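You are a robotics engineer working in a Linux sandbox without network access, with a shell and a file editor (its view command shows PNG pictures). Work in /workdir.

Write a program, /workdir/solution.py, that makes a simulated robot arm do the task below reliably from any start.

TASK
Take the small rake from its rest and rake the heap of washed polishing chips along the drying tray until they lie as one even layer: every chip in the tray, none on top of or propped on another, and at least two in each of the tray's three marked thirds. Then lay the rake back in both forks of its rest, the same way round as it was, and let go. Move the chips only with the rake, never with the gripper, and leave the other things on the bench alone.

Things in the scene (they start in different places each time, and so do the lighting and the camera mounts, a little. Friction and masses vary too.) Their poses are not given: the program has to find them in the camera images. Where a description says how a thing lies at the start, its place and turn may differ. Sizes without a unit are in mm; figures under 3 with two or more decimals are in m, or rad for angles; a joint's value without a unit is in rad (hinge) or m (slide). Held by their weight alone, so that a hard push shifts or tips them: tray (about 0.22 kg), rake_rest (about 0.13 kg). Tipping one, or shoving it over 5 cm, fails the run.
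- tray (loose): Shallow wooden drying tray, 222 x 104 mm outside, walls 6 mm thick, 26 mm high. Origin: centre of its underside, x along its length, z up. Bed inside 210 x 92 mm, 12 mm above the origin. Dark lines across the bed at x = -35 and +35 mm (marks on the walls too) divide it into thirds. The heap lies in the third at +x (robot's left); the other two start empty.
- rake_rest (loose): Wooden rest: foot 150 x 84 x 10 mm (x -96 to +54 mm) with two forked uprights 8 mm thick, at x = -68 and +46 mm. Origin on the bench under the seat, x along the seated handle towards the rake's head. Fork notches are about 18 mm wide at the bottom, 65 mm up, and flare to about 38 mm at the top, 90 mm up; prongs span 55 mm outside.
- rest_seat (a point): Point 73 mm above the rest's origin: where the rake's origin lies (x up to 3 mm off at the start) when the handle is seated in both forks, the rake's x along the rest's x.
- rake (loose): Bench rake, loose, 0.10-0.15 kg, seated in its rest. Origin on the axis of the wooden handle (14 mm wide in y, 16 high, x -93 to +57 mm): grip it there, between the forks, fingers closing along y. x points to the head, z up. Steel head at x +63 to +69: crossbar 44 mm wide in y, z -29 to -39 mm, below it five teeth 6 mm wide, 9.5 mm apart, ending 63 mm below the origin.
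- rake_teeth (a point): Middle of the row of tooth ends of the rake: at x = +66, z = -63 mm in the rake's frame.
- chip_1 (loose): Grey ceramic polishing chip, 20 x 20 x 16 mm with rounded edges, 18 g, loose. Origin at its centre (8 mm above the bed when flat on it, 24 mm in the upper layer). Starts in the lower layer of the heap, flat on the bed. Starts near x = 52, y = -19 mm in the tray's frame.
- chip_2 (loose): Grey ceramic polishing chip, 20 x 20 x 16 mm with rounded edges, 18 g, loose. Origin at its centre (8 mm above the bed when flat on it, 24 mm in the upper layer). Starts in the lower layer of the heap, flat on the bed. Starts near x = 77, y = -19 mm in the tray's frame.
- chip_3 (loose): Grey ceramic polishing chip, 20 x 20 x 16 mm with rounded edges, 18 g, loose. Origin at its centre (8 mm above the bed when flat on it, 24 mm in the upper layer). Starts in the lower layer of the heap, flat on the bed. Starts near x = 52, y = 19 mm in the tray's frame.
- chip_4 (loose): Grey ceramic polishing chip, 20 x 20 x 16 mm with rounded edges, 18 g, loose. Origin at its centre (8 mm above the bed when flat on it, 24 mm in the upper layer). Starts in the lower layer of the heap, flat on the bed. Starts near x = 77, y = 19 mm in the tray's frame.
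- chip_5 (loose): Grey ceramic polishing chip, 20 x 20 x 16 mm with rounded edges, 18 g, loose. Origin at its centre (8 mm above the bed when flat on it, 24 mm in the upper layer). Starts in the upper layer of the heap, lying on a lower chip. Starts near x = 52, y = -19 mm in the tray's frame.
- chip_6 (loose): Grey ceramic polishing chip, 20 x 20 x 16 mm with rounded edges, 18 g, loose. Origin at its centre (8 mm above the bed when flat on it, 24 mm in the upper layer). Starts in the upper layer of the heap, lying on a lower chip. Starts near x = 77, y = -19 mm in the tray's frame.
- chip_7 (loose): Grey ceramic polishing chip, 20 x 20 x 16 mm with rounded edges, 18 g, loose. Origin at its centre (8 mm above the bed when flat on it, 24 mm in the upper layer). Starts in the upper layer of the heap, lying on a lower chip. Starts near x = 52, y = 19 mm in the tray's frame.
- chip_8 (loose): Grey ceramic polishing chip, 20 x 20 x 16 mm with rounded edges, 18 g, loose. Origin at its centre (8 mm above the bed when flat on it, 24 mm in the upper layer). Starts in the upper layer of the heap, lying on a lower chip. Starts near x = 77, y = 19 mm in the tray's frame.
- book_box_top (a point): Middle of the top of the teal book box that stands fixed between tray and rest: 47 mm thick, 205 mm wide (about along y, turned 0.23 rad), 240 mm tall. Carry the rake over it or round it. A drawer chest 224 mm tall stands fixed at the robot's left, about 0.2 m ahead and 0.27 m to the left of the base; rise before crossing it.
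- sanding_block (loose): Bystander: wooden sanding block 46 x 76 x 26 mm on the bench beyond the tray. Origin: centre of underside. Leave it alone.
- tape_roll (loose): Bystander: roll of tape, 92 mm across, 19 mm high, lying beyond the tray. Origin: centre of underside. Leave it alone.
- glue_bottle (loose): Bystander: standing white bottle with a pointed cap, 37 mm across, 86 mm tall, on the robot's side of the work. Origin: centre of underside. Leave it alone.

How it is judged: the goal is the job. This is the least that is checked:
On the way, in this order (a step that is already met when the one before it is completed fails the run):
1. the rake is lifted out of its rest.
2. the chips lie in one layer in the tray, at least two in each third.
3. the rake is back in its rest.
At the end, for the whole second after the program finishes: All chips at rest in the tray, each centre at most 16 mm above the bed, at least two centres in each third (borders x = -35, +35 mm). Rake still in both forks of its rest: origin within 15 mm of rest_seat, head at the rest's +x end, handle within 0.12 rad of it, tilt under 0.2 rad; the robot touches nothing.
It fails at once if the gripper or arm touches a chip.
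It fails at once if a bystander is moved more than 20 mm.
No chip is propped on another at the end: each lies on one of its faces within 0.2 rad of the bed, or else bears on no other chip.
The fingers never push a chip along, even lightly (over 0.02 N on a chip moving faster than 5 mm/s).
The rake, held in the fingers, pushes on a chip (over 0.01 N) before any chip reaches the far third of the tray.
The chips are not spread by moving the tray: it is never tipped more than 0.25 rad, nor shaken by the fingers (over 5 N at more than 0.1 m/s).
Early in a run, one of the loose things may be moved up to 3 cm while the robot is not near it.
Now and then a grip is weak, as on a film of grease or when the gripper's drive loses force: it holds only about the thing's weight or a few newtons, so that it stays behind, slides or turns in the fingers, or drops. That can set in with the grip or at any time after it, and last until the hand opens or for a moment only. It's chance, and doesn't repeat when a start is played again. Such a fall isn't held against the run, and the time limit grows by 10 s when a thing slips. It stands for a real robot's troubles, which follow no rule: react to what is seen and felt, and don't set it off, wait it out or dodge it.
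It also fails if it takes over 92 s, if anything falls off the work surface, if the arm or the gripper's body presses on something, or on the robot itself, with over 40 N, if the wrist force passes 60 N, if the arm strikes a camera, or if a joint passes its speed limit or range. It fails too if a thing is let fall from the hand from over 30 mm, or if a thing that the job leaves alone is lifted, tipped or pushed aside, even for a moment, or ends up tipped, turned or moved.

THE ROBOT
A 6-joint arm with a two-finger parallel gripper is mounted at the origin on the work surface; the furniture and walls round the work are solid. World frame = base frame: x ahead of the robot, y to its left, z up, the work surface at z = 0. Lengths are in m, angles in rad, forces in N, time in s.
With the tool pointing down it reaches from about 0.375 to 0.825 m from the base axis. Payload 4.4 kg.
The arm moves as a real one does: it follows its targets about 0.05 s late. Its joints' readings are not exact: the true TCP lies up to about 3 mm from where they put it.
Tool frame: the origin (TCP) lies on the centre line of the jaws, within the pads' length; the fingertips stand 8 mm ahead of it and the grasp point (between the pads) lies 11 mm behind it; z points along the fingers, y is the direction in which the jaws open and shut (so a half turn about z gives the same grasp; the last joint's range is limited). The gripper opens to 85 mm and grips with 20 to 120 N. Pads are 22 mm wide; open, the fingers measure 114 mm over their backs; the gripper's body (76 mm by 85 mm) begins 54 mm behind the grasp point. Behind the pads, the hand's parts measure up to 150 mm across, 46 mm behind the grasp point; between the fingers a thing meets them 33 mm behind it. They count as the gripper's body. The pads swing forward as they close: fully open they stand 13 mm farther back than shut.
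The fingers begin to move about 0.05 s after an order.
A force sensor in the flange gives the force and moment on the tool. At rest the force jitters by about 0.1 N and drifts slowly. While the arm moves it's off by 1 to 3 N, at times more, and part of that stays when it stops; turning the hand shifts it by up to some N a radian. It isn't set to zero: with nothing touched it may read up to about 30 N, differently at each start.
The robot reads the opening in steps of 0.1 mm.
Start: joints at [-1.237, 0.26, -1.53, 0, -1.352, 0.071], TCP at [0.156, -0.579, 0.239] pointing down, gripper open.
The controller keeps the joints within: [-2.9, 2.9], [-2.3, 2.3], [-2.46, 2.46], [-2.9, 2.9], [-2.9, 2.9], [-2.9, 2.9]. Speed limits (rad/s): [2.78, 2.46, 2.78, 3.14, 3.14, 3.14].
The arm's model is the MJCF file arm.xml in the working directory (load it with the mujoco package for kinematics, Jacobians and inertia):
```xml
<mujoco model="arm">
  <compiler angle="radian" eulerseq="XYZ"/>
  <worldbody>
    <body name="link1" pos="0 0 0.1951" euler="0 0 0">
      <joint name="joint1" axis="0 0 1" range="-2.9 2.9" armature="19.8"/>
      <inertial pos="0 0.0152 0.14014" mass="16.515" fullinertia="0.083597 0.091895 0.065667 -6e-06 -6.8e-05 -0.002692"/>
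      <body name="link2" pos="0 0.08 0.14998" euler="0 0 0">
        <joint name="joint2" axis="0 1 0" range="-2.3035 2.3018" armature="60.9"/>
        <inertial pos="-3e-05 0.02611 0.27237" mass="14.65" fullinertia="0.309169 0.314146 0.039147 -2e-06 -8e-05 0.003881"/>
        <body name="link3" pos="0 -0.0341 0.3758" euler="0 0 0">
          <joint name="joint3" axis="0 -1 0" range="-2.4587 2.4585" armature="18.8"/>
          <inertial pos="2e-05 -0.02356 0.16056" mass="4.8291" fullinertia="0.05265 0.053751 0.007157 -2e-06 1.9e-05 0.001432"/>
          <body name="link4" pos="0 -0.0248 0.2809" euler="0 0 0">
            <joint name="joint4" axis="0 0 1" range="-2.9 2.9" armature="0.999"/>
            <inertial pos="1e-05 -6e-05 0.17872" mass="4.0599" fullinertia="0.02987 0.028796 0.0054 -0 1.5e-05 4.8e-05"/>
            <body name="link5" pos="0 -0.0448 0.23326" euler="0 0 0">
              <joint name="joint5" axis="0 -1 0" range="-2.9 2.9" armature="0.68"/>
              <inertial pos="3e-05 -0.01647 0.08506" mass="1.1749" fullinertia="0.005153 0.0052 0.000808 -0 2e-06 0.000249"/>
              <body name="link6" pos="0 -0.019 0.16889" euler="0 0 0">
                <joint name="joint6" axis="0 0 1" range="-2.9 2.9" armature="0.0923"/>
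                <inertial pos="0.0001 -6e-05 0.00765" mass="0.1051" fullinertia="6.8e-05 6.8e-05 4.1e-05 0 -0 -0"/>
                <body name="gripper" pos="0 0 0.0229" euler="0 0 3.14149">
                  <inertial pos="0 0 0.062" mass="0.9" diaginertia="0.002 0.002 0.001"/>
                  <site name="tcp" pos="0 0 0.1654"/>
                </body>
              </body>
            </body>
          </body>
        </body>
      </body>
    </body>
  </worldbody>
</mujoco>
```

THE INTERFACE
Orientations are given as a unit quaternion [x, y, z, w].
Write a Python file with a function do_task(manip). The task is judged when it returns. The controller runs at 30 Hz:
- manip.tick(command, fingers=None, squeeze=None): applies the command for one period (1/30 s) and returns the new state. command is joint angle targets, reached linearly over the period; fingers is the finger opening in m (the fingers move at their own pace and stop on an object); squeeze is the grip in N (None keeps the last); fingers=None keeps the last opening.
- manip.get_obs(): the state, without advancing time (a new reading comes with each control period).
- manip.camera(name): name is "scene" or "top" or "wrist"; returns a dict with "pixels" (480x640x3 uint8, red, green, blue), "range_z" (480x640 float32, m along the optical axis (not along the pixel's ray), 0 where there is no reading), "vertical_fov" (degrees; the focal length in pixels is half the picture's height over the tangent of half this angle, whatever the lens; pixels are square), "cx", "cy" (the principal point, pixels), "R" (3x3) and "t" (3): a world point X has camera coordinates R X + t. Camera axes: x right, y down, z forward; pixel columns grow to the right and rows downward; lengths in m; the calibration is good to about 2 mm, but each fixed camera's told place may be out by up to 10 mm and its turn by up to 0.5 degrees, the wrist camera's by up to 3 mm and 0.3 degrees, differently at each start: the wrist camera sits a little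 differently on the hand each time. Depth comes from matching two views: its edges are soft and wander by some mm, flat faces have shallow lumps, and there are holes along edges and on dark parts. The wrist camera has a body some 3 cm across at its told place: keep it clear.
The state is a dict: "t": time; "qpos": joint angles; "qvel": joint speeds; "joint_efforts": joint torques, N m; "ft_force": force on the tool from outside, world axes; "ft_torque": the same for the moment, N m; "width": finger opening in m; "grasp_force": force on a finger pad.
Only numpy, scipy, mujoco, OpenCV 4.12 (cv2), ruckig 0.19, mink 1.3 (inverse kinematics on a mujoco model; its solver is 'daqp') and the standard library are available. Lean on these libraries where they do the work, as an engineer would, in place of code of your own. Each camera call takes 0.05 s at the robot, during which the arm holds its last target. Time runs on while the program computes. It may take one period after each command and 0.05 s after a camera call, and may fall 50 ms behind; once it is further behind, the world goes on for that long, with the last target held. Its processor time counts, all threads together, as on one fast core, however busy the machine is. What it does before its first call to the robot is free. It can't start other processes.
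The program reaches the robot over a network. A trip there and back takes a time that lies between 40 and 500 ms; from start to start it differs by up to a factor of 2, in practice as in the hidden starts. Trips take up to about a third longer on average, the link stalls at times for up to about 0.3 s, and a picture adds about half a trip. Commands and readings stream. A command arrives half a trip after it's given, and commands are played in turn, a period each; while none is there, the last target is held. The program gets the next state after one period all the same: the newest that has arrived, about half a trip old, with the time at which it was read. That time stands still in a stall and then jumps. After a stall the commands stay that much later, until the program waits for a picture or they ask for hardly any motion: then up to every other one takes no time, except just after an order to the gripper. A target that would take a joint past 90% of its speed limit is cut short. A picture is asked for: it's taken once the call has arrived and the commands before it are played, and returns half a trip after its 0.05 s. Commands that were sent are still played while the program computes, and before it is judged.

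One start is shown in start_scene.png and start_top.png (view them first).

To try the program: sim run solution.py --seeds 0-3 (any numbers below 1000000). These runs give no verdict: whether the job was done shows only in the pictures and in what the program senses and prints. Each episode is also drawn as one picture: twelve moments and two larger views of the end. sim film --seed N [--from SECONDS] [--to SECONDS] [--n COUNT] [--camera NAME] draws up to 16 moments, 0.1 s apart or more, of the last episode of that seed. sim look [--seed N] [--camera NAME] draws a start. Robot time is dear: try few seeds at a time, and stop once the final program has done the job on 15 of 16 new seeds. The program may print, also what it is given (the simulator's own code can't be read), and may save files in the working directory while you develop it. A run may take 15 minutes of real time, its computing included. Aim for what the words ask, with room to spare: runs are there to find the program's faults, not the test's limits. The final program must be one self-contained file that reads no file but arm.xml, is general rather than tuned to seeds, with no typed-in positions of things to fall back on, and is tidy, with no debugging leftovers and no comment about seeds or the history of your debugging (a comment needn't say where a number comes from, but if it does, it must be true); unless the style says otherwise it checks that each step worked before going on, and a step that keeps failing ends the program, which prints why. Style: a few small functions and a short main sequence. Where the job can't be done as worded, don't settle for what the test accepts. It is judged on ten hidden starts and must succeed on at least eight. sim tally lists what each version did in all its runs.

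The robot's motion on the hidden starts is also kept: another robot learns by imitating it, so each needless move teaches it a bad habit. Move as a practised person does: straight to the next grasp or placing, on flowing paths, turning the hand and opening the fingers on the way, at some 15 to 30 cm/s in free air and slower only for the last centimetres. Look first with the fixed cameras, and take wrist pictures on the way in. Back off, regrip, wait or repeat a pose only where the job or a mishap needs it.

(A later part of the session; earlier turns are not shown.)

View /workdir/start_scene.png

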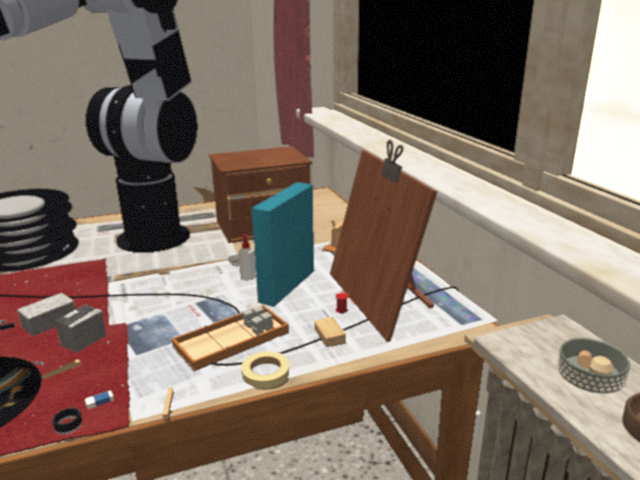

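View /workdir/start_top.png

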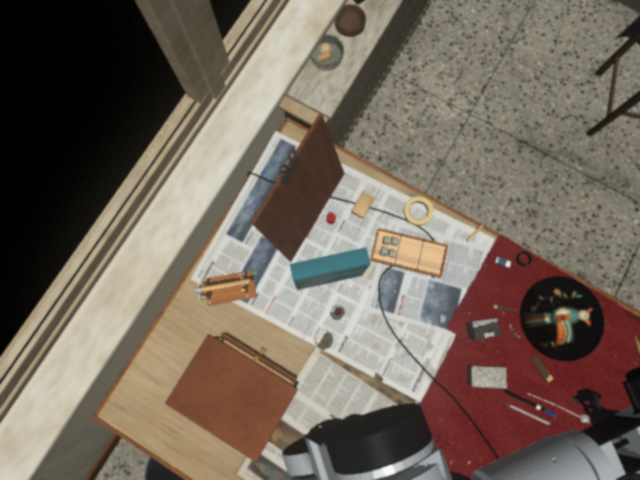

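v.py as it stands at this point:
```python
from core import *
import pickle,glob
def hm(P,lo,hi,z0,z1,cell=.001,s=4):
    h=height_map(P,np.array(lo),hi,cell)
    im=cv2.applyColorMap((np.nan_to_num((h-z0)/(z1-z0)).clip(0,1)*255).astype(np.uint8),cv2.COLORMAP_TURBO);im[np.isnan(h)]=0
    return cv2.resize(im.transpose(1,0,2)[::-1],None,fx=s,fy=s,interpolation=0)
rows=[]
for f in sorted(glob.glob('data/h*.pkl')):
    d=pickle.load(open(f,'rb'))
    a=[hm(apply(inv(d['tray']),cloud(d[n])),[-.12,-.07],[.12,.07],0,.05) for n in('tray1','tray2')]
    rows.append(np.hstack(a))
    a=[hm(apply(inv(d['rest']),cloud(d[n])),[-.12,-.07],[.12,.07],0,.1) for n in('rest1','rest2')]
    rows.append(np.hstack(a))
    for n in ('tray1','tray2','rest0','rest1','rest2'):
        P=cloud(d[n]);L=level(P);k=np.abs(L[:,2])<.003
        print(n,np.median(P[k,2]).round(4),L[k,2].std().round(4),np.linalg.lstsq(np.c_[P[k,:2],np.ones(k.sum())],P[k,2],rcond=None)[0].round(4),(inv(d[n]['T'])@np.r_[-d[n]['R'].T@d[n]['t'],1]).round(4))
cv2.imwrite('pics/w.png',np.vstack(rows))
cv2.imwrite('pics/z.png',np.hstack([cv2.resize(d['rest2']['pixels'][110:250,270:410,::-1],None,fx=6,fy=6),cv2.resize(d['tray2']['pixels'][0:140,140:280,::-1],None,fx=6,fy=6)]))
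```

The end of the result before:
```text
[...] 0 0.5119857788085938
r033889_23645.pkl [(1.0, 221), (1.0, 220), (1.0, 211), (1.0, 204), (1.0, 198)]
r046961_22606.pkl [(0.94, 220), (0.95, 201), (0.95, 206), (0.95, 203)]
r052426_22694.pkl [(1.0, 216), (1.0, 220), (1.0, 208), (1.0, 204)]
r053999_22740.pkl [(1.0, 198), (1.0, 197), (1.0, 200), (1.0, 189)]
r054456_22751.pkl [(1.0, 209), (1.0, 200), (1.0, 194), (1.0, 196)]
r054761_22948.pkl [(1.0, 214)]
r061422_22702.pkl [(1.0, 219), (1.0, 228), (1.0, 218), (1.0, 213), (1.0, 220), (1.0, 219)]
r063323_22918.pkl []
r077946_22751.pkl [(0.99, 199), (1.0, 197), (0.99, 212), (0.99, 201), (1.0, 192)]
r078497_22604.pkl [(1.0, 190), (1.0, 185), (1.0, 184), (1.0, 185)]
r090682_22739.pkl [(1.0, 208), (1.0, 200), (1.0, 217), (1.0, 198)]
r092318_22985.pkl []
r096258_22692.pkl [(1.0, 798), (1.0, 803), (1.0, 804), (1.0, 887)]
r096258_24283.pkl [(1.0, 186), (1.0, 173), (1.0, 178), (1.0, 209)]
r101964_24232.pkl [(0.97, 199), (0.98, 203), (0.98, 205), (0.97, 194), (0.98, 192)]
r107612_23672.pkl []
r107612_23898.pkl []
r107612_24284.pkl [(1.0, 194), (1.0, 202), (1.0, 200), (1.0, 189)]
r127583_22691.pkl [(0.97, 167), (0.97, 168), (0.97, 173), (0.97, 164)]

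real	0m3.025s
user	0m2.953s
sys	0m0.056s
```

```bash
cd /workdir && sim run solution.py --seeds 100-103
```

```text
seed 100: ran (33.02 s, 1.48 s of it while the program computed)
  peaks (forces smoothed over 0.04 s; joint_speed as a share of its limit): {'wrist_N': 9.07, 'joint_speed': 0.29}
  printed:
    Done: the chips lie in one even layer and the rake is in its rest.
seed 101: ran (33.87 s, 1.39 s of it while the program computed)
  peaks (forces smoothed over 0.04 s; joint_speed as a share of its limit): {'wrist_N': 8.76, 'joint_speed': 0.29}
  printed:
    Done: the chips lie in one even layer and the rake is in its rest.
seed 102: ran (33.57 s, 1.52 s of it while the program computed)
  peaks (forces smoothed over 0.04 s; joint_speed as a share of its limit): {'wrist_N': 21.56, 'joint_speed': 0.32}
  printed:
    Done: the chips lie in one even layer and the rake is in its rest.
seed 103: ran (37.63 s, 1.7 s of it while the program computed)
  peaks (forces smoothed over 0.04 s; joint_speed as a share of its limit): {'wrist_N': 9.05, 'joint_speed': 0.31}
  printed:
    Done: the chips lie in one even layer and the rake is in its rest.
seed 100 drawn, picture: /workdir/pics/film_49_100.png
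seed 101 drawn, picture: /workdir/pics/film_49_101.png
seed 102 drawn, picture: /workdir/pics/film_49_102.png
seed 103 drawn, picture: /workdir/pics/film_49_103.png
4 run
```

View /workdir/pics/film_49_100.png

View /workdir/pics/film_49_101.png

View /workdir/pics/film_49_102.png

View /workdir/pics/film_49_103.png

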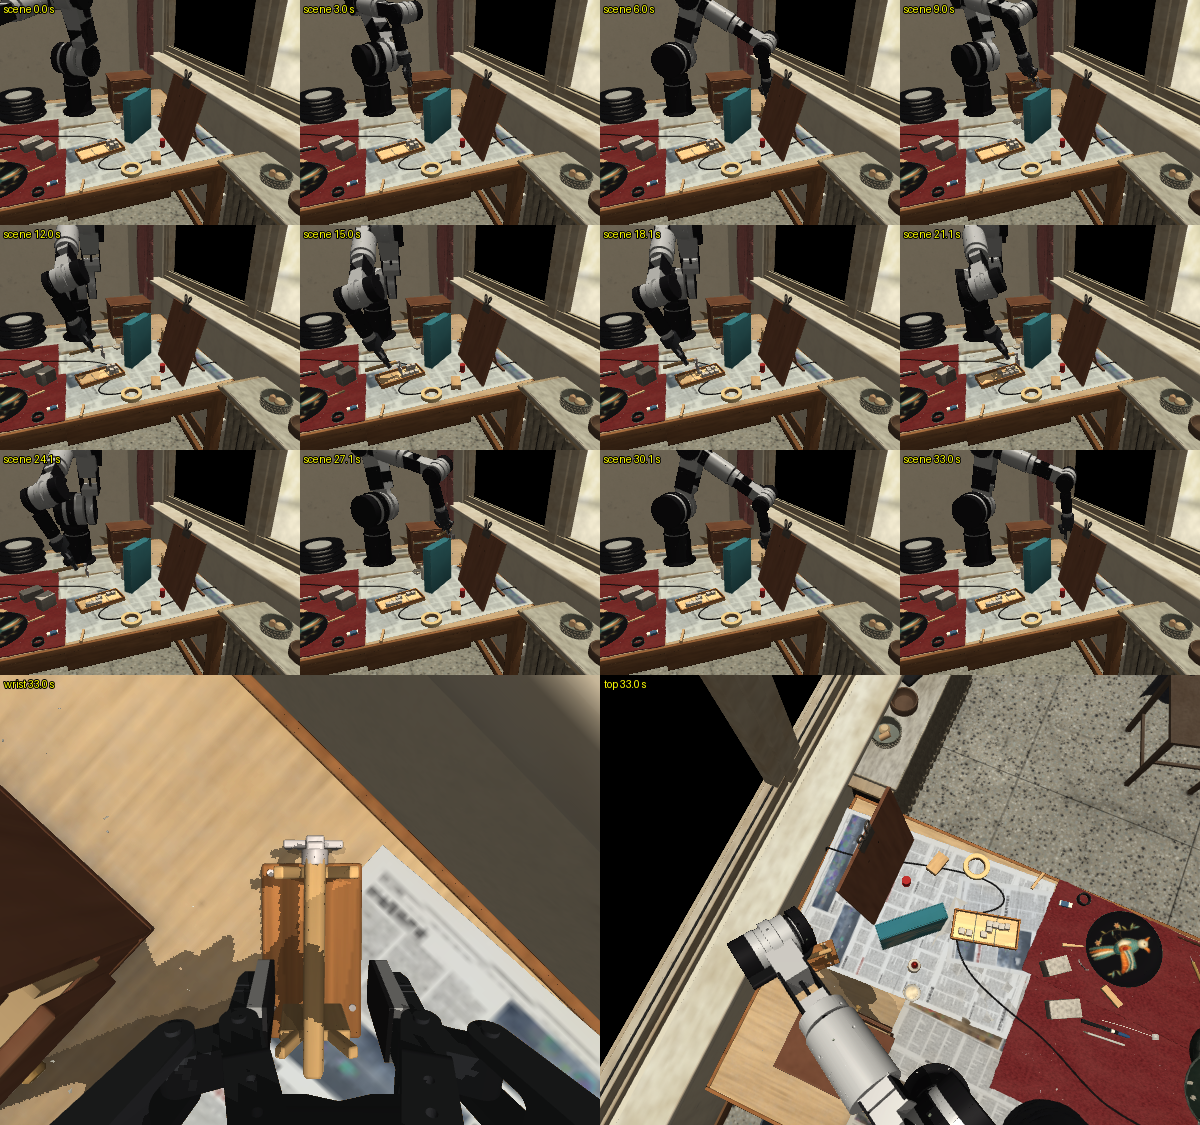

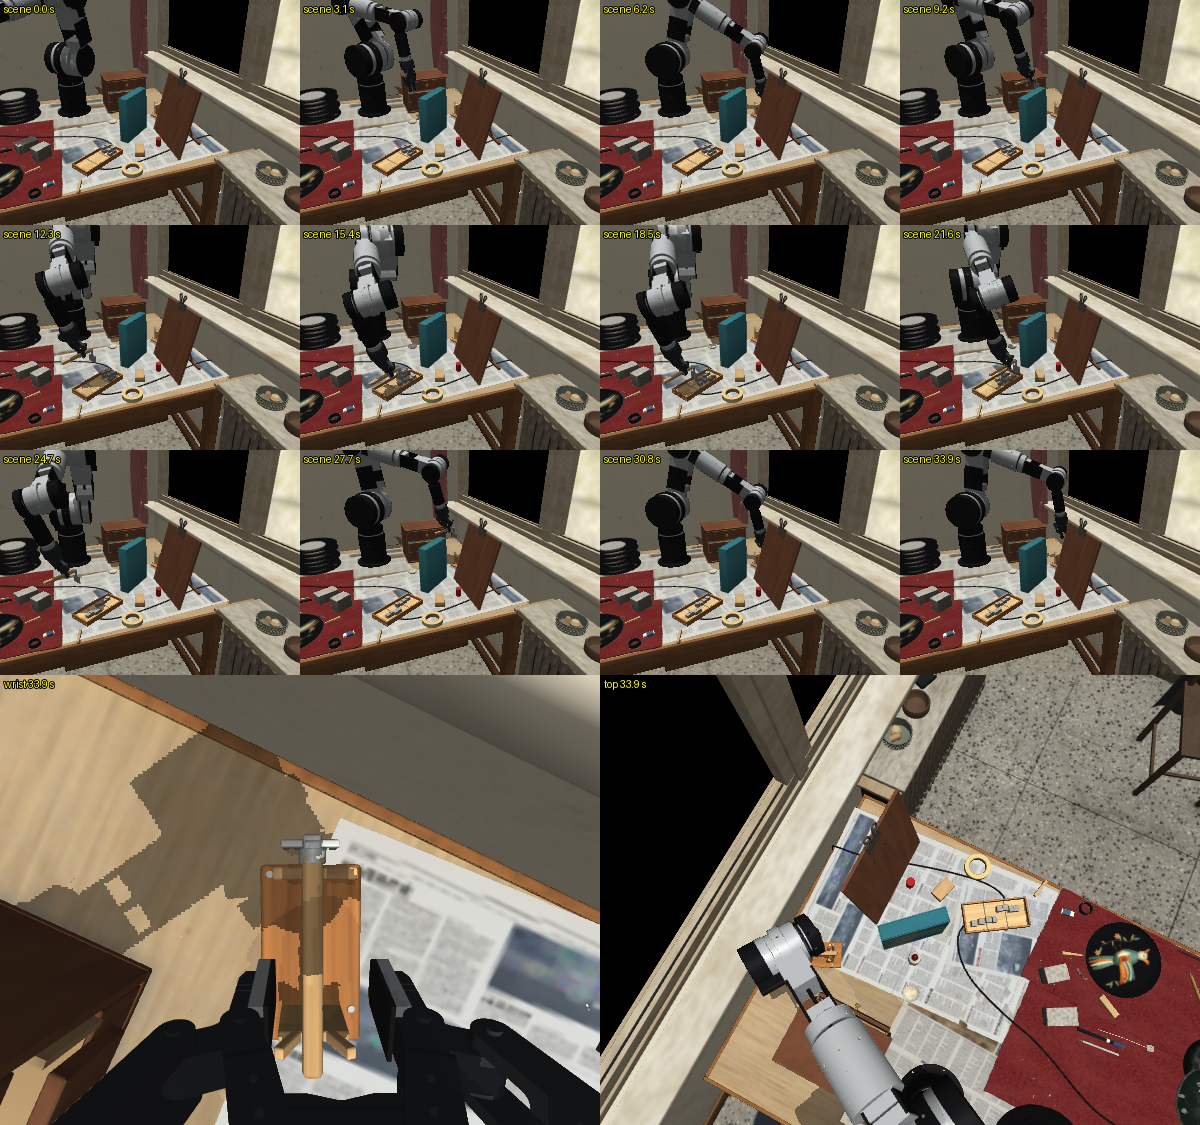

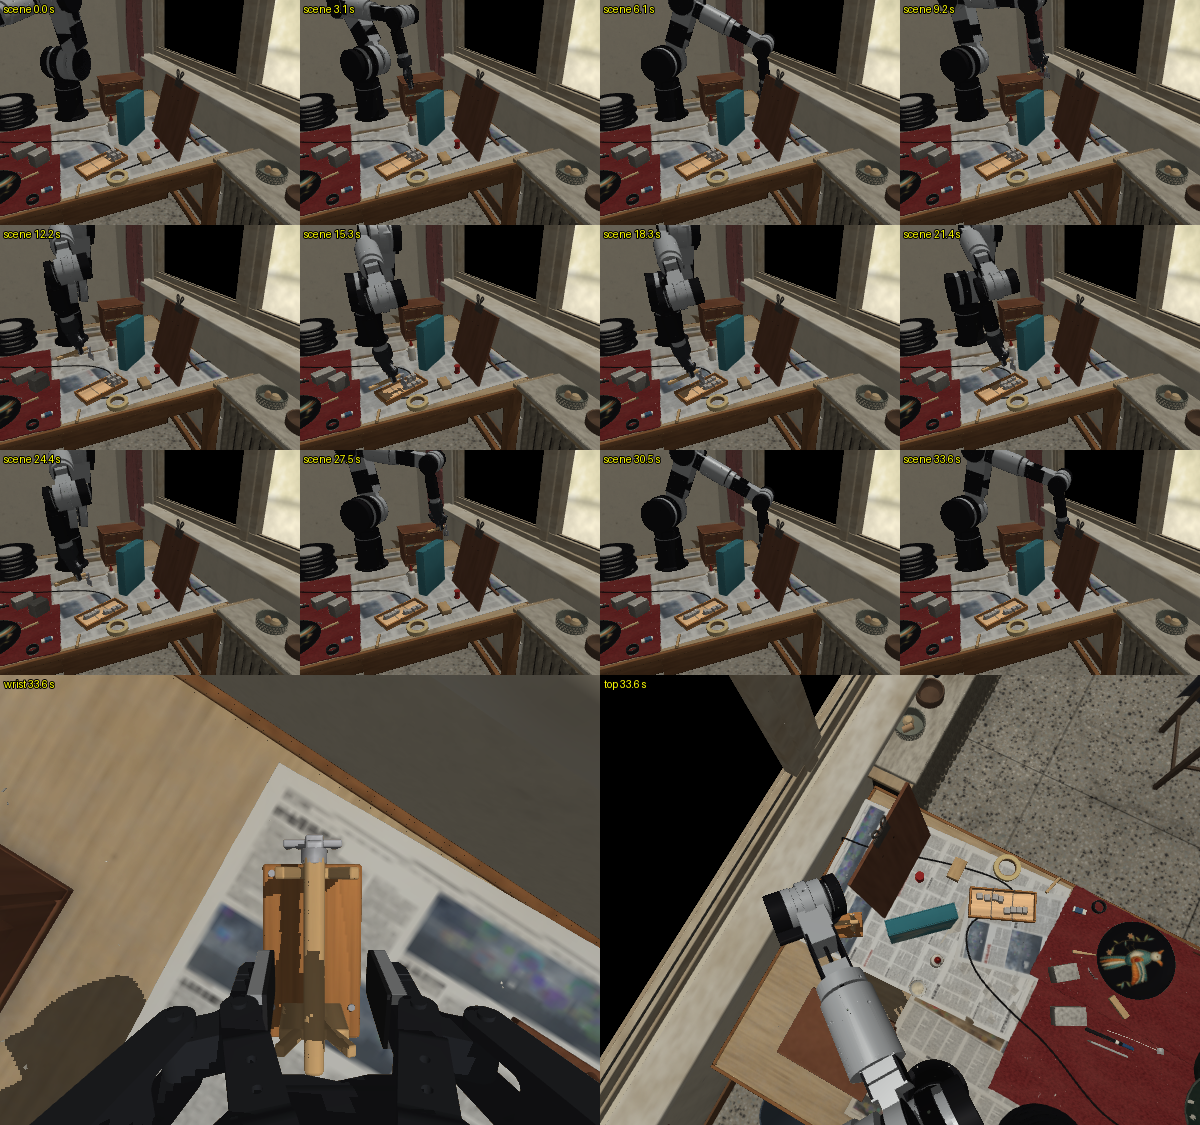

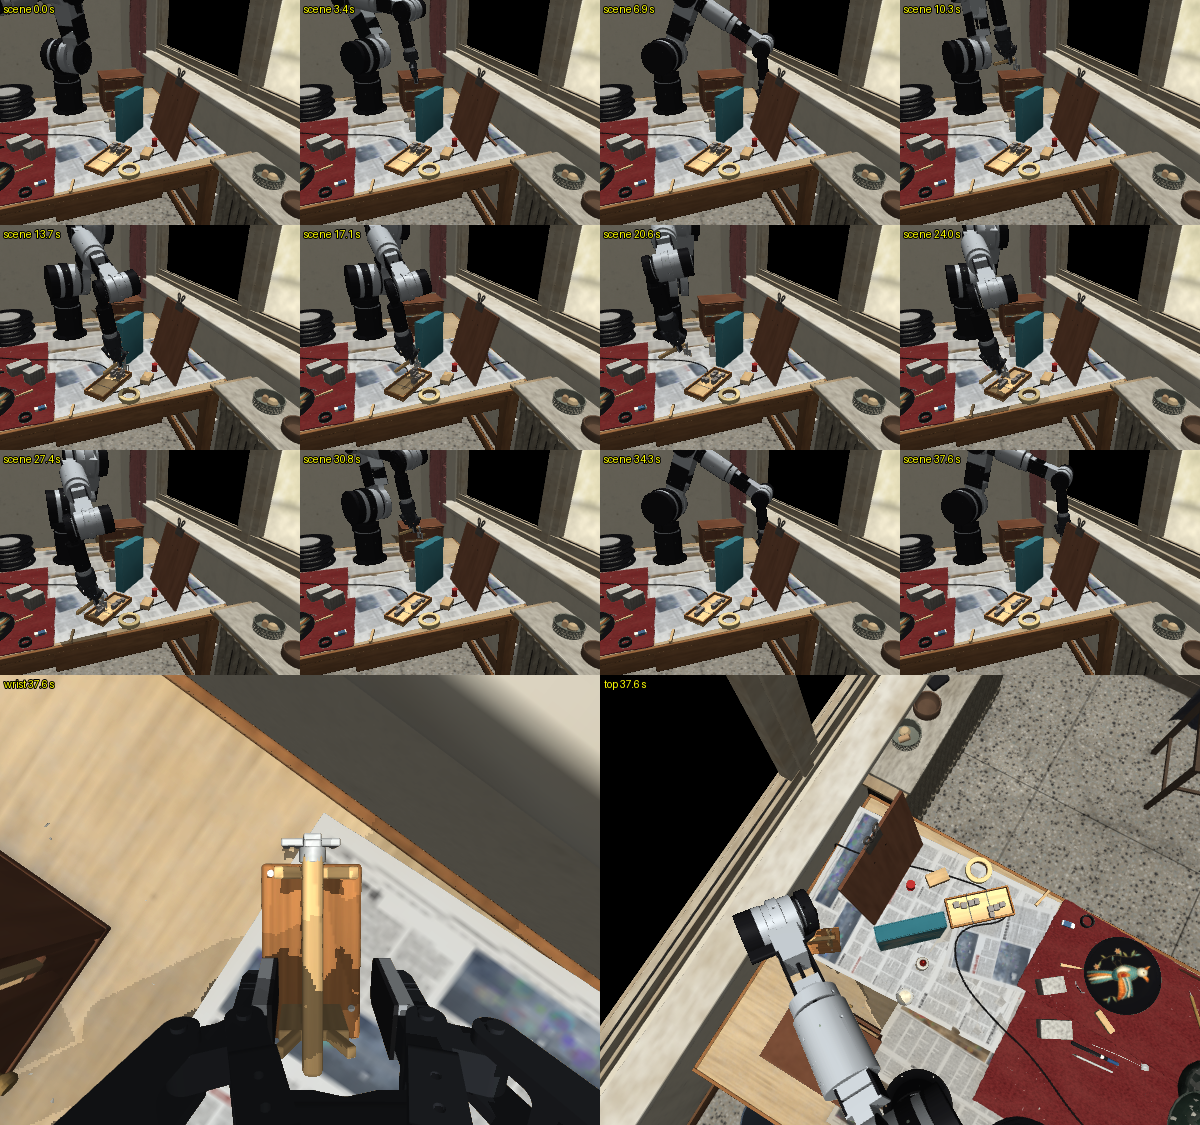

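```bash
cd /workdir && sim run solution.py --seeds 104-107
```

```text
seed 104: ran (31.69 s, 1.47 s of it while the program computed)
  peaks (forces smoothed over 0.04 s; joint_speed as a share of its limit): {'wrist_N': 8.1, 'joint_speed': 0.28}
  printed:
    Done: the chips lie in one even layer and the rake is in its rest.
seed 105: ran (33.02 s, 1.43 s of it while the program computed)
  peaks (forces smoothed over 0.04 s; joint_speed as a share of its limit): {'wrist_N': 9.13, 'joint_speed': 0.28}
  printed:
    Done: the chips lie in one even layer and the rake is in its rest.
seed 106: ran (33.4 s, 1.52 s of it while the program computed)
  peaks (forces smoothed over 0.04 s; joint_speed as a share of its limit): {'wrist_N': 9.36, 'joint_speed': 0.31}
  printed:
    Done: the chips lie in one even layer and the rake is in its rest.
seed 107: ran (32.07 s, 1.43 s of it while the program computed)
  peaks (forces smoothed over 0.04 s; joint_speed as a share of its limit): {'wrist_N': 8.15, 'joint_speed': 0.27}
  printed:
    Done: the chips lie in one even layer and the rake is in its rest.
seed 104 drawn, picture: /workdir/pics/film_53_104.png
seed 105 drawn, picture: /workdir/pics/film_53_105.png
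seed 106 drawn, picture: /workdir/pics/film_53_106.png
seed 107 drawn, picture: /workdir/pics/film_53_107.png
4 run
```

```bash
cd /workdir && cat > z.py <<'E'
import sys,glob,cv2,numpy as np
T=[]
for s in sys.argv[1:]:
    im=cv2.imread(sorted(glob.glob(f'pics/film_*_{s}.png'))[-1])
    a=cv2.resize(im[845:975,880:1060],None,fx=3.4,fy=3.4,interpolation=cv2.INTER_CUBIC)
    b=cv2.resize(im[815:1105,230:400],(190,a.shape[0]))
    t=np.hstack([a,b]);cv2.putText(t,s,(5,30),0,1,(0,255,255),2);T.append(t)
cv2.imwrite('pics/z.png',np.vstack([np.hstack(T[i:i+2]) for i in range(0,len(T),2)]))
E
python z.py 100 101 102 103 104 105 106 107
```

View /workdir/pics/z.png

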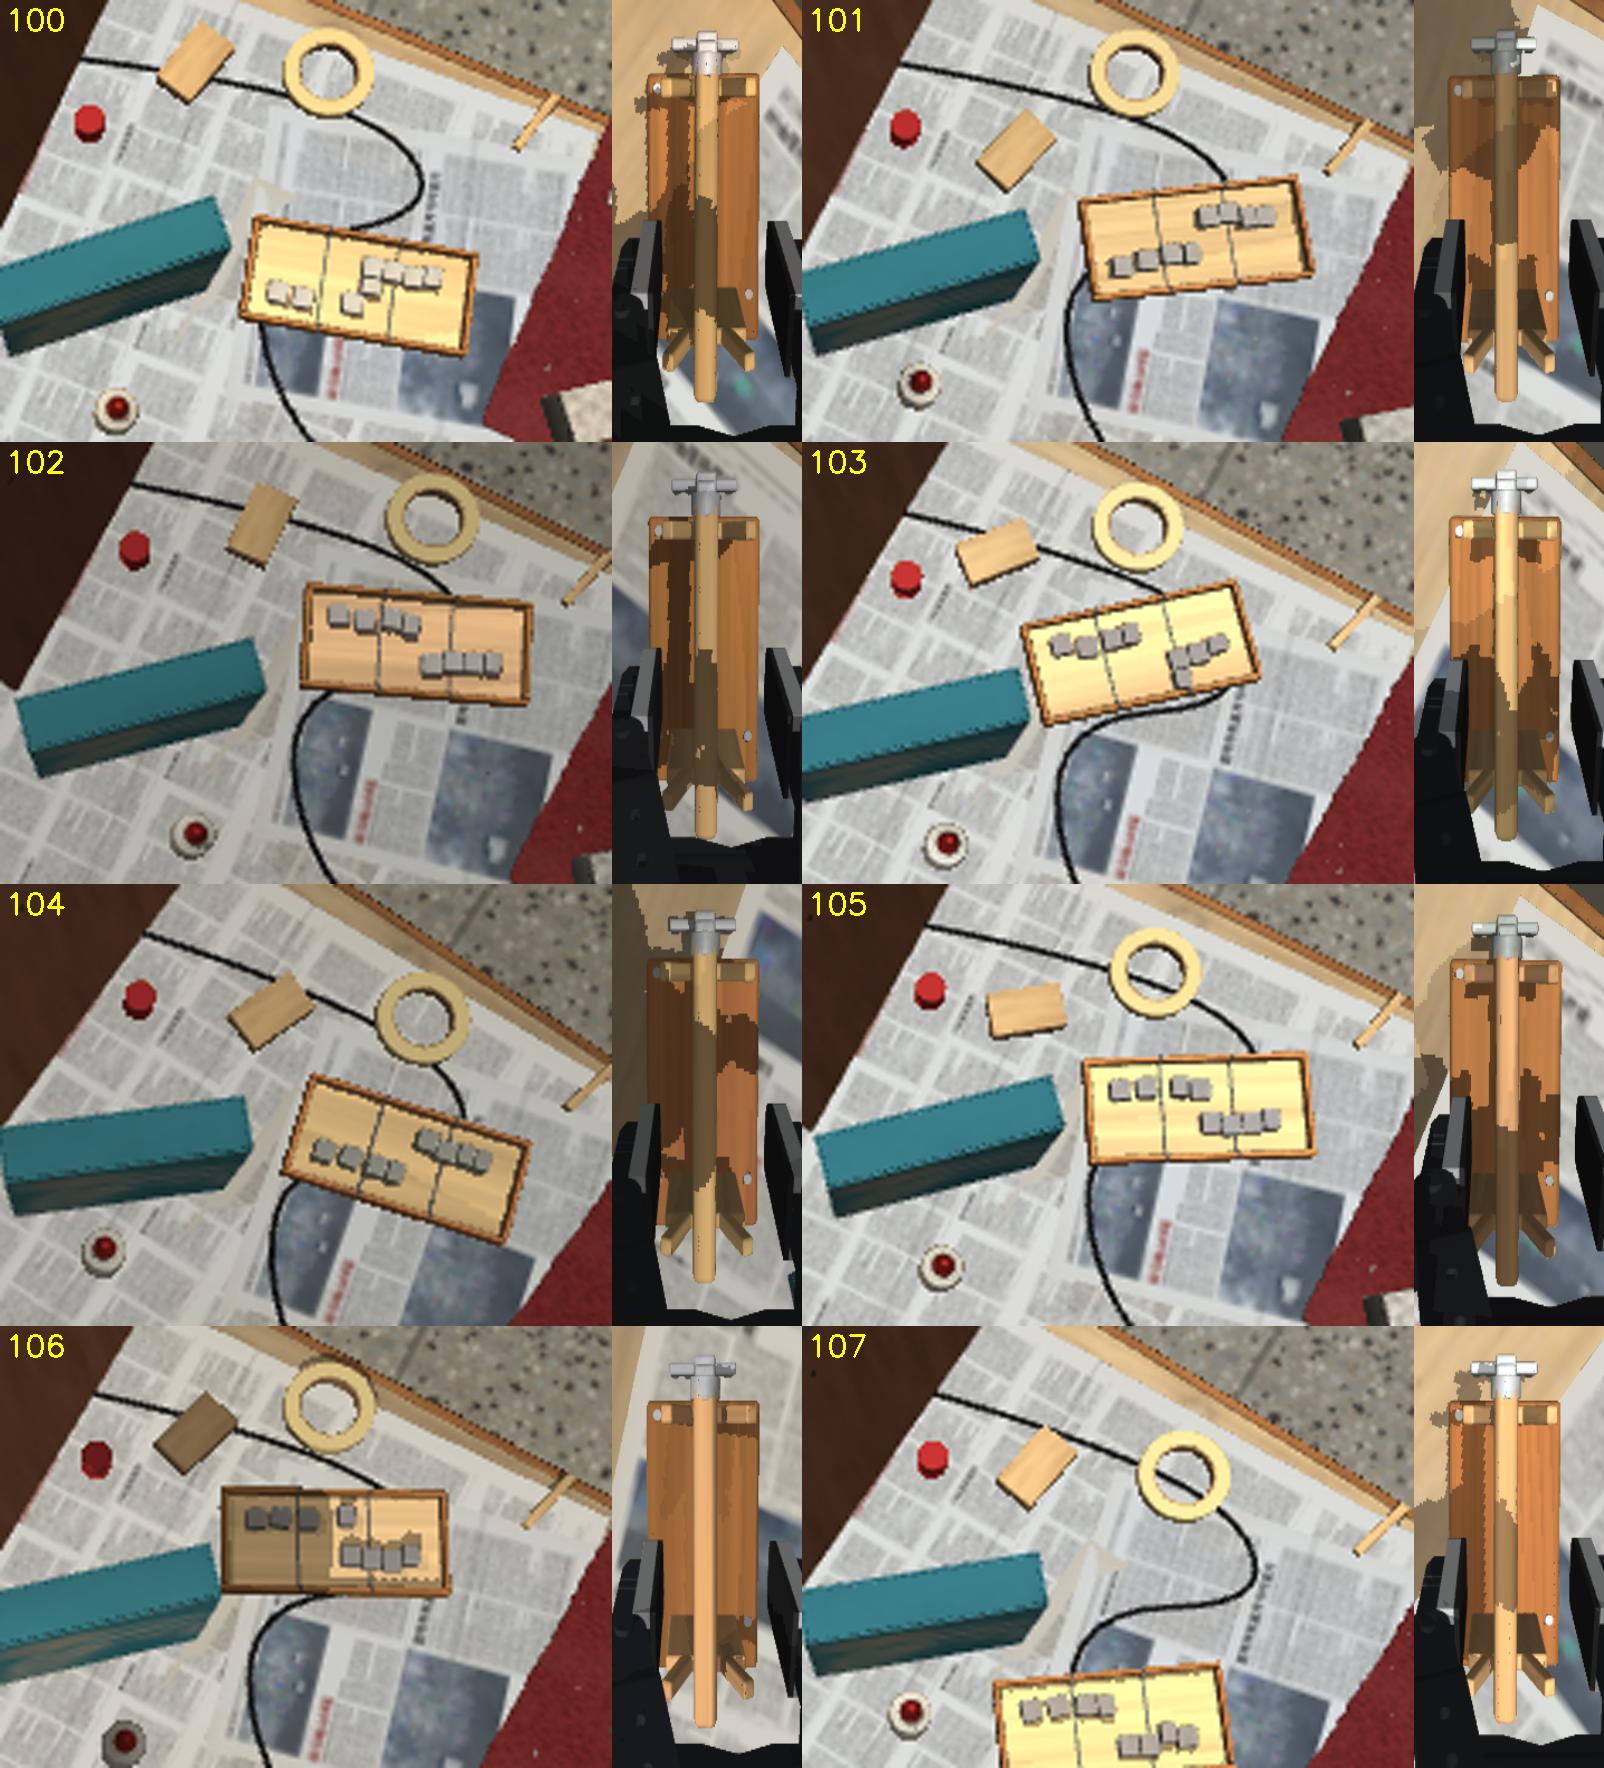

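```bash
cd /workdir && sim run solution.py --seeds 108-111
```

```text
seed 108: ran (32.32 s, 1.51 s of it while the program computed)
  peaks (forces smoothed over 0.04 s; joint_speed as a share of its limit): {'wrist_N': 8.46, 'joint_speed': 0.3}
  printed:
    Done: the chips lie in one even layer and the rake is in its rest.
seed 109: ran (32.92 s, 1.39 s of it while the program computed)
  peaks (forces smoothed over 0.04 s; joint_speed as a share of its limit): {'wrist_N': 8.17, 'joint_speed': 0.28}
  printed:
    Done: the chips lie in one even layer and the rake is in its rest.
seed 110: ran (32.87 s, 1.43 s of it while the program computed)
  peaks (forces smoothed over 0.04 s; joint_speed as a share of its limit): {'wrist_N': 9.93, 'joint_speed': 0.28}
  printed:
    Done: the chips lie in one even layer and the rake is in its rest.
seed 111: ran (33.37 s, 1.48 s of it while the program computed)
  peaks (forces smoothed over 0.04 s; joint_speed as a share of its limit): {'wrist_N': 8.67, 'joint_speed': 0.31}
  printed:
    Done: the chips lie in one even layer and the rake is in its rest.
seed 108 drawn, picture: /workdir/pics/film_57_108.png
seed 109 drawn, picture: /workdir/pics/film_57_109.png
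seed 110 drawn, picture: /workdir/pics/film_57_110.png
seed 111 drawn, picture: /workdir/pics/film_57_111.png
4 run
```

```bash
cd /workdir && sim run solution.py --seeds 112-115; sed -i 's/845:975,880:1060/860:1000,875:1065/;s/3\.4/3.2/g' z.py; python z.py 108 109 110 111 112 113 114 115
```

View /workdir/pics/z.png

```text
seed 112: ran (32.31 s, 1.37 s of it while the program computed)
  peaks (forces smoothed over 0.04 s; joint_speed as a share of its limit): {'wrist_N': 4.9, 'joint_speed': 0.29}
  printed:
    Done: the chips lie in one even layer and the rake is in its rest.
seed 113: ran (33.42 s, 1.48 s of it while the program computed)
  peaks (forces smoothed over 0.04 s; joint_speed as a share of its limit): {'wrist_N': 8.57, 'joint_speed': 0.31}
  printed:
    Done: the chips lie in one even layer and the rake is in its rest.
seed 114: ran (37.43 s, 1.68 s of it while the program computed)
  peaks (forces smoothed over 0.04 s; joint_speed as a share of its limit): {'wrist_N': 8.74, 'joint_speed': 0.28}
  printed:
    Done: the chips lie in one even layer and the rake is in its rest.
seed 115: ran (33.39 s, 1.4 s of it while the program computed)
  peaks (forces smoothed over 0.04 s; joint_speed as a share of its limit): {'wrist_N': 8.75, 'joint_speed': 0.29}
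  printed:
    Done: the chips lie in one even layer and the rake is in its rest.
seed 112 drawn, picture: /workdir/pics/film_61_112.png
seed 113 drawn, picture: /workdir/pics/film_61_113.png
seed 114 drawn, picture: /workdir/pics/film_61_114.png
seed 115 drawn, picture: /workdir/pics/film_61_115.png
4 run
```

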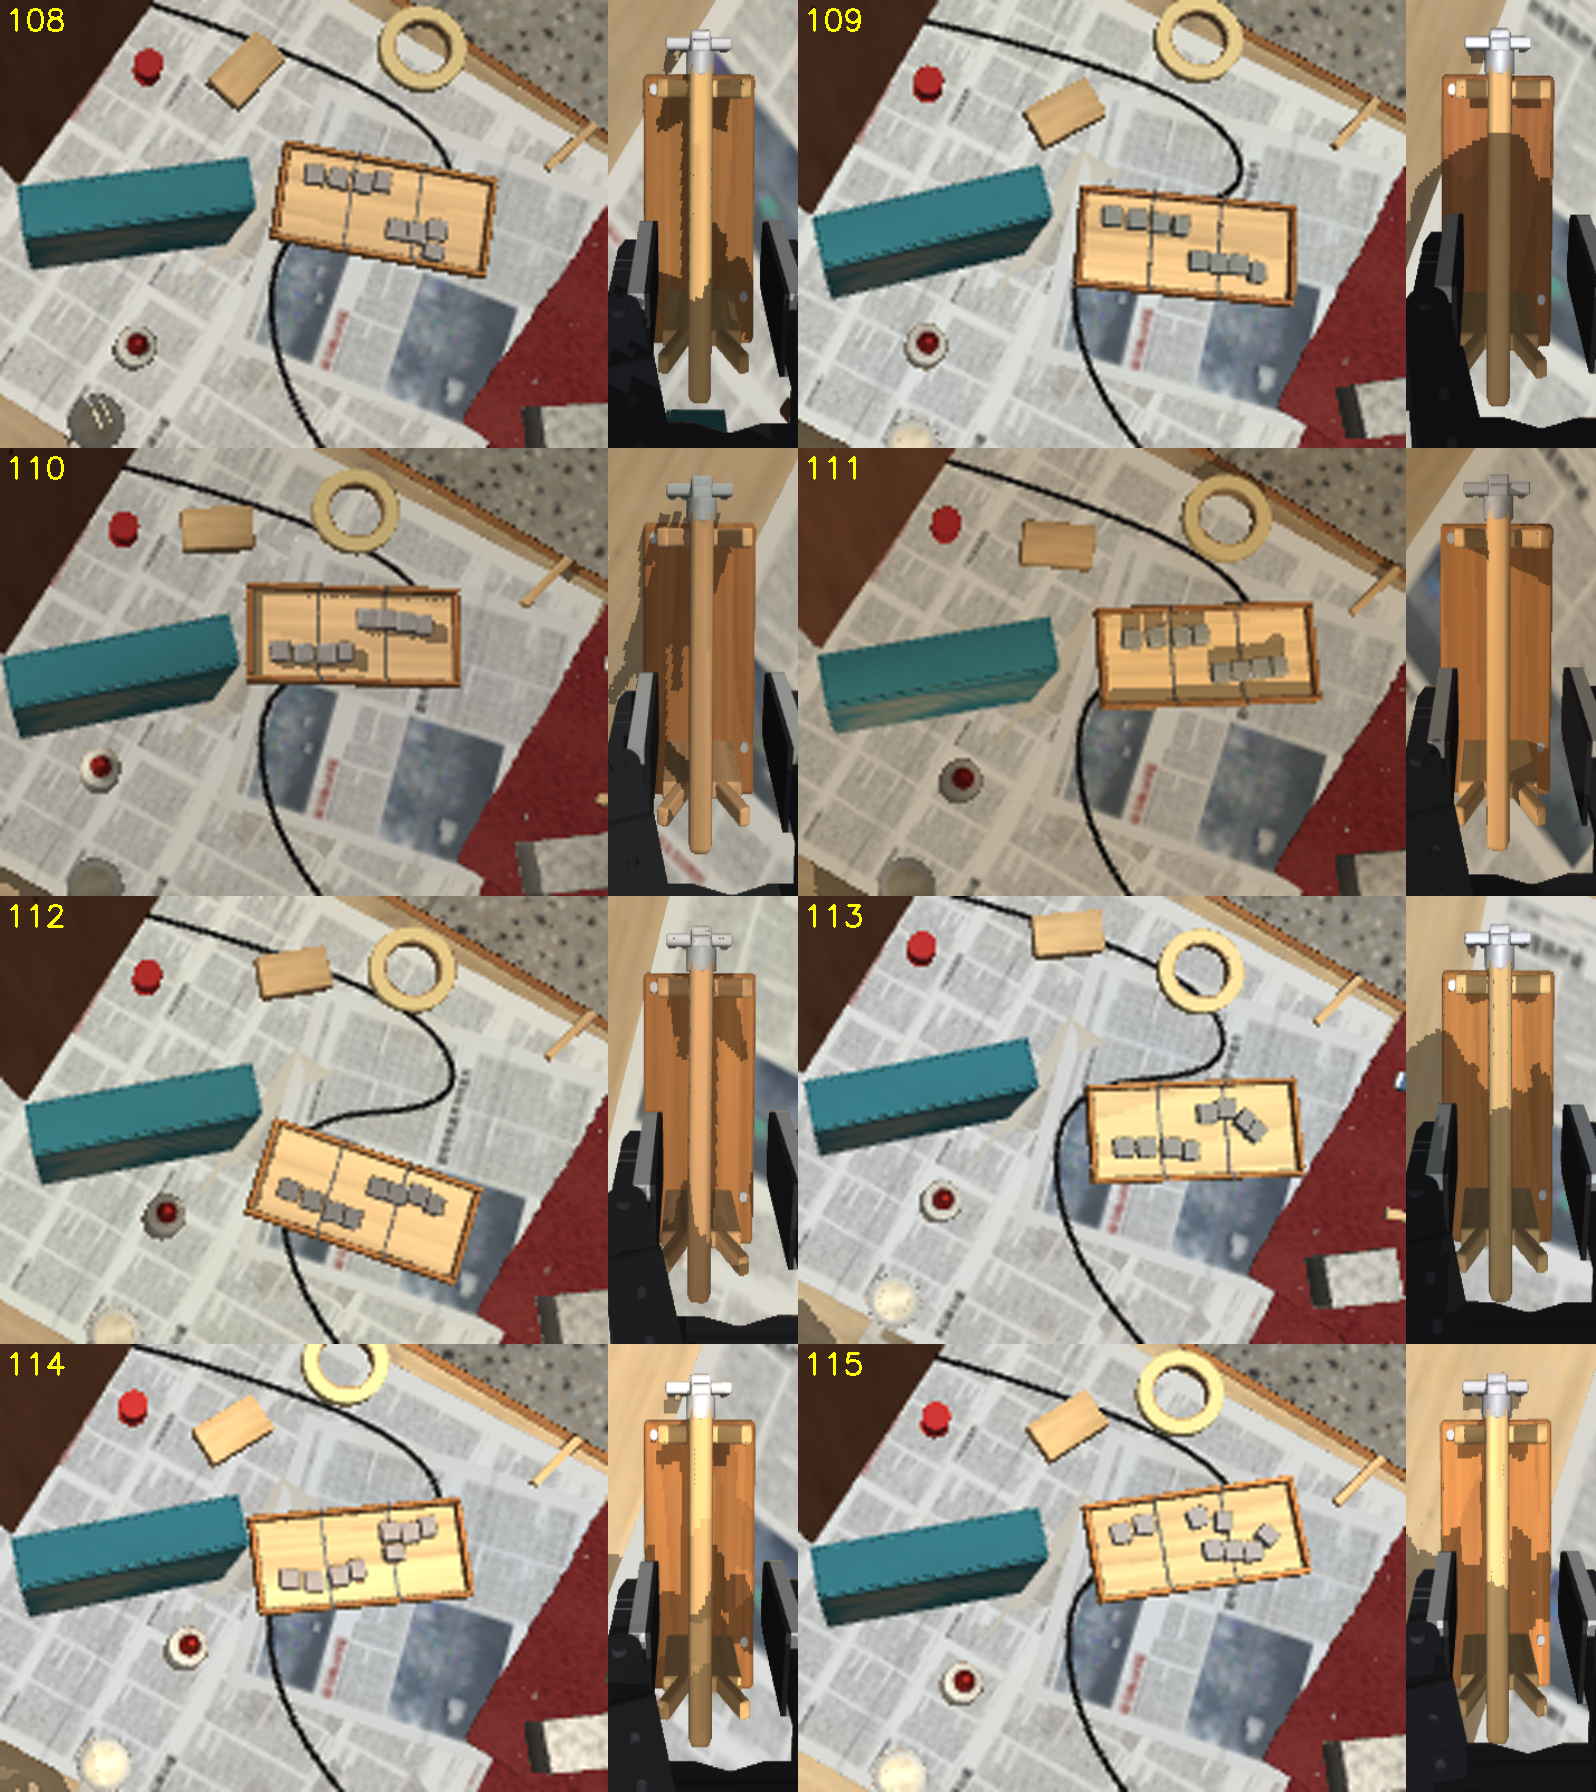

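```bash
cd /workdir && python - <<'E'
import glob,cv2,numpy as np
T=[]
for s in range(100,116):
    im=cv2.imread(glob.glob(f'pics/film_*_{s}.png')[0])
    a,b=im[0:225,0:300],im[450:675,900:1200]
    d=cv2.absdiff(a,b).max(2)>40
    o=(a*.6).astype(np.uint8);o[d]=(0,0,255)
    o=cv2.resize(o[85:205,0:230],None,fx=1.8,fy=1.8);cv2.putText(o,str(s),(5,205),0,.7,(0,255,255),2);T.append(o)
cv2.imwrite('pics/z.png',np.vstack([np.hstack(T[i:i+4]) for i in range(0,16,4)]))
E
sim tally | cut -c1-220 | tail -70; grep -n -i -E "seed|debug|todo" solution.py; wc -l solution.py
```

View /workdir/pics/z.png

```text
versions 1-14: 33 runs
version 15, f23.py: 1 runs, on seeds 23; peak wrist force 10 N, highest fall 88 mm, largest shift of a thing to be left alone 0 mm
version 16, f25.py: 1 runs, on seeds 25; peak wrist force 10 N, highest fall 101 mm, largest shift of a thing to be left alone 0 mm
version 17, f25.py: 1 runs, on seeds 25; peak wrist force 9 N, highest fall 79 mm, largest shift of a thing to be left alone 0 mm
version 18, f14.py: 1 runs, on seeds 14; peak wrist force 9 N, highest fall 92 mm, largest shift of a thing to be left alone 0 mm
version 19, f26.py: 1 runs, on seeds 26; peak wrist force 9 N, highest fall 4 mm, largest shift of a thing to be left alone 0 mm
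version 20, f27.py: 1 runs, on seeds 27; peak wrist force 26 N, highest fall 4 mm, largest shift of a thing to be left alone 0 mm
version 21, f28.py: 1 runs, on seeds 28; peak wrist force 7 N, highest fall 185 mm, largest shift of a thing to be left alone 18 mm
version 22, f28.py: 1 runs, on seeds 28; peak wrist force 9 N, highest fall 197 mm, largest shift of a thing to be left alone 0 mm
version 23, f28.py: 1 runs, on seeds 28; peak wrist force 9 N, highest fall 215 mm, largest shift of a thing to be left alone 22 mm
version 24, f1.py: 1 runs, on seeds 25; peak wrist force 26 N, highest fall 4 mm, largest shift of a thing to be left alone 0 mm
version 25, dev.py: 2 runs, on seeds 13,28; peak wrist force 17 N, highest fall 5 mm, largest shift of a thing to be left alone 0 mm
version 26, solution.py as it stands: 16 runs, on seeds 100-115; peak wrist force 22 N, highest fall 5 mm, largest shift of a thing to be left alone 0 mm
485:    cv2.setRNGSeed(0)
894 solution.py
```

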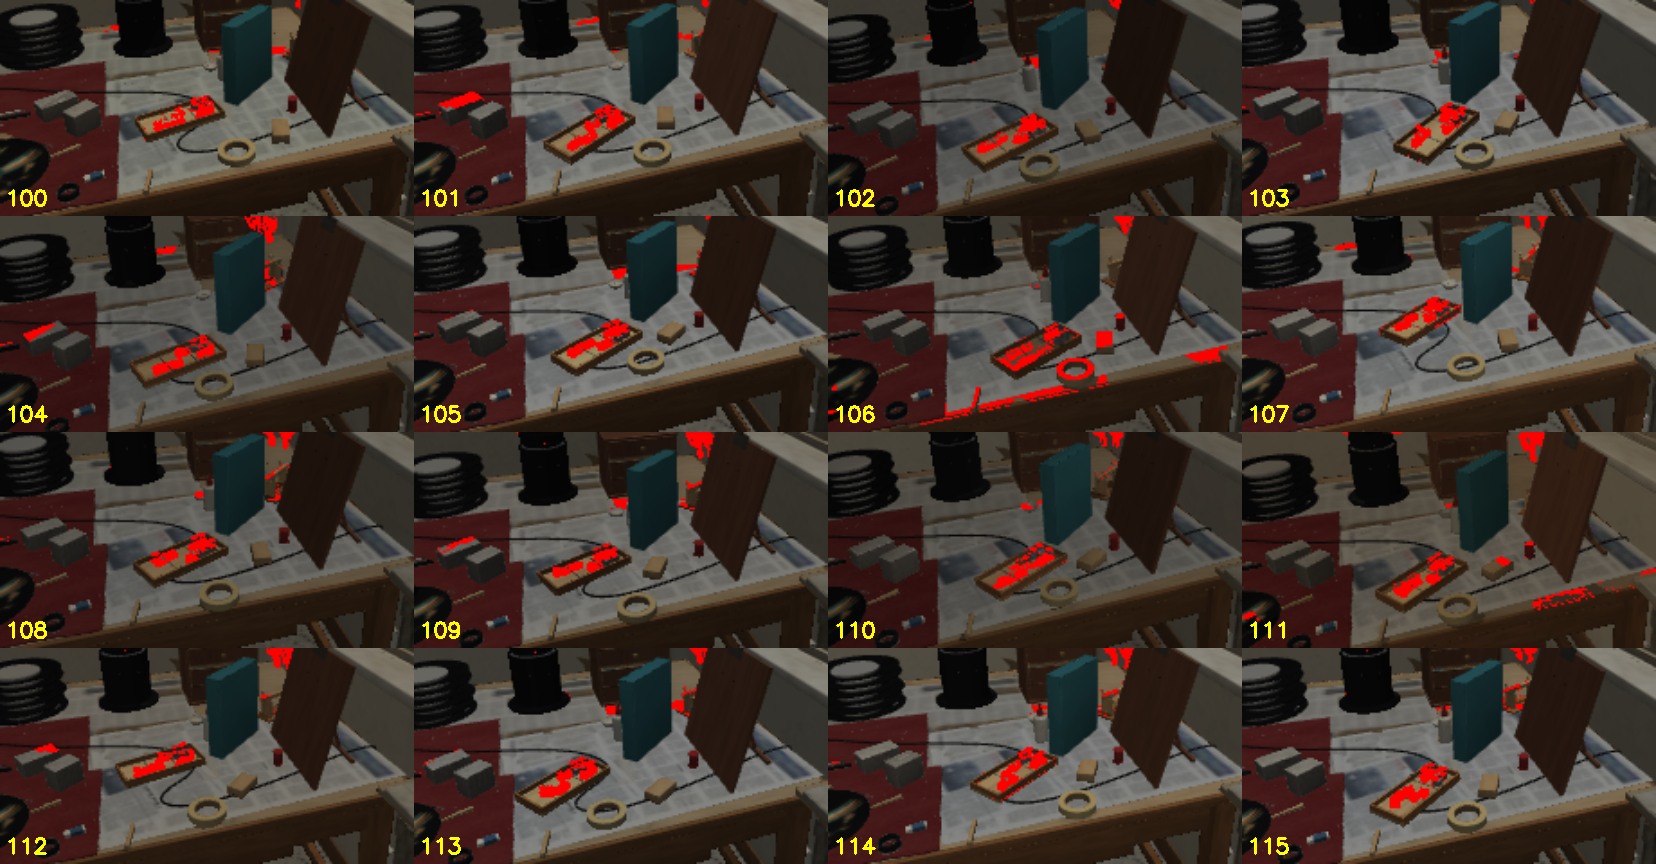

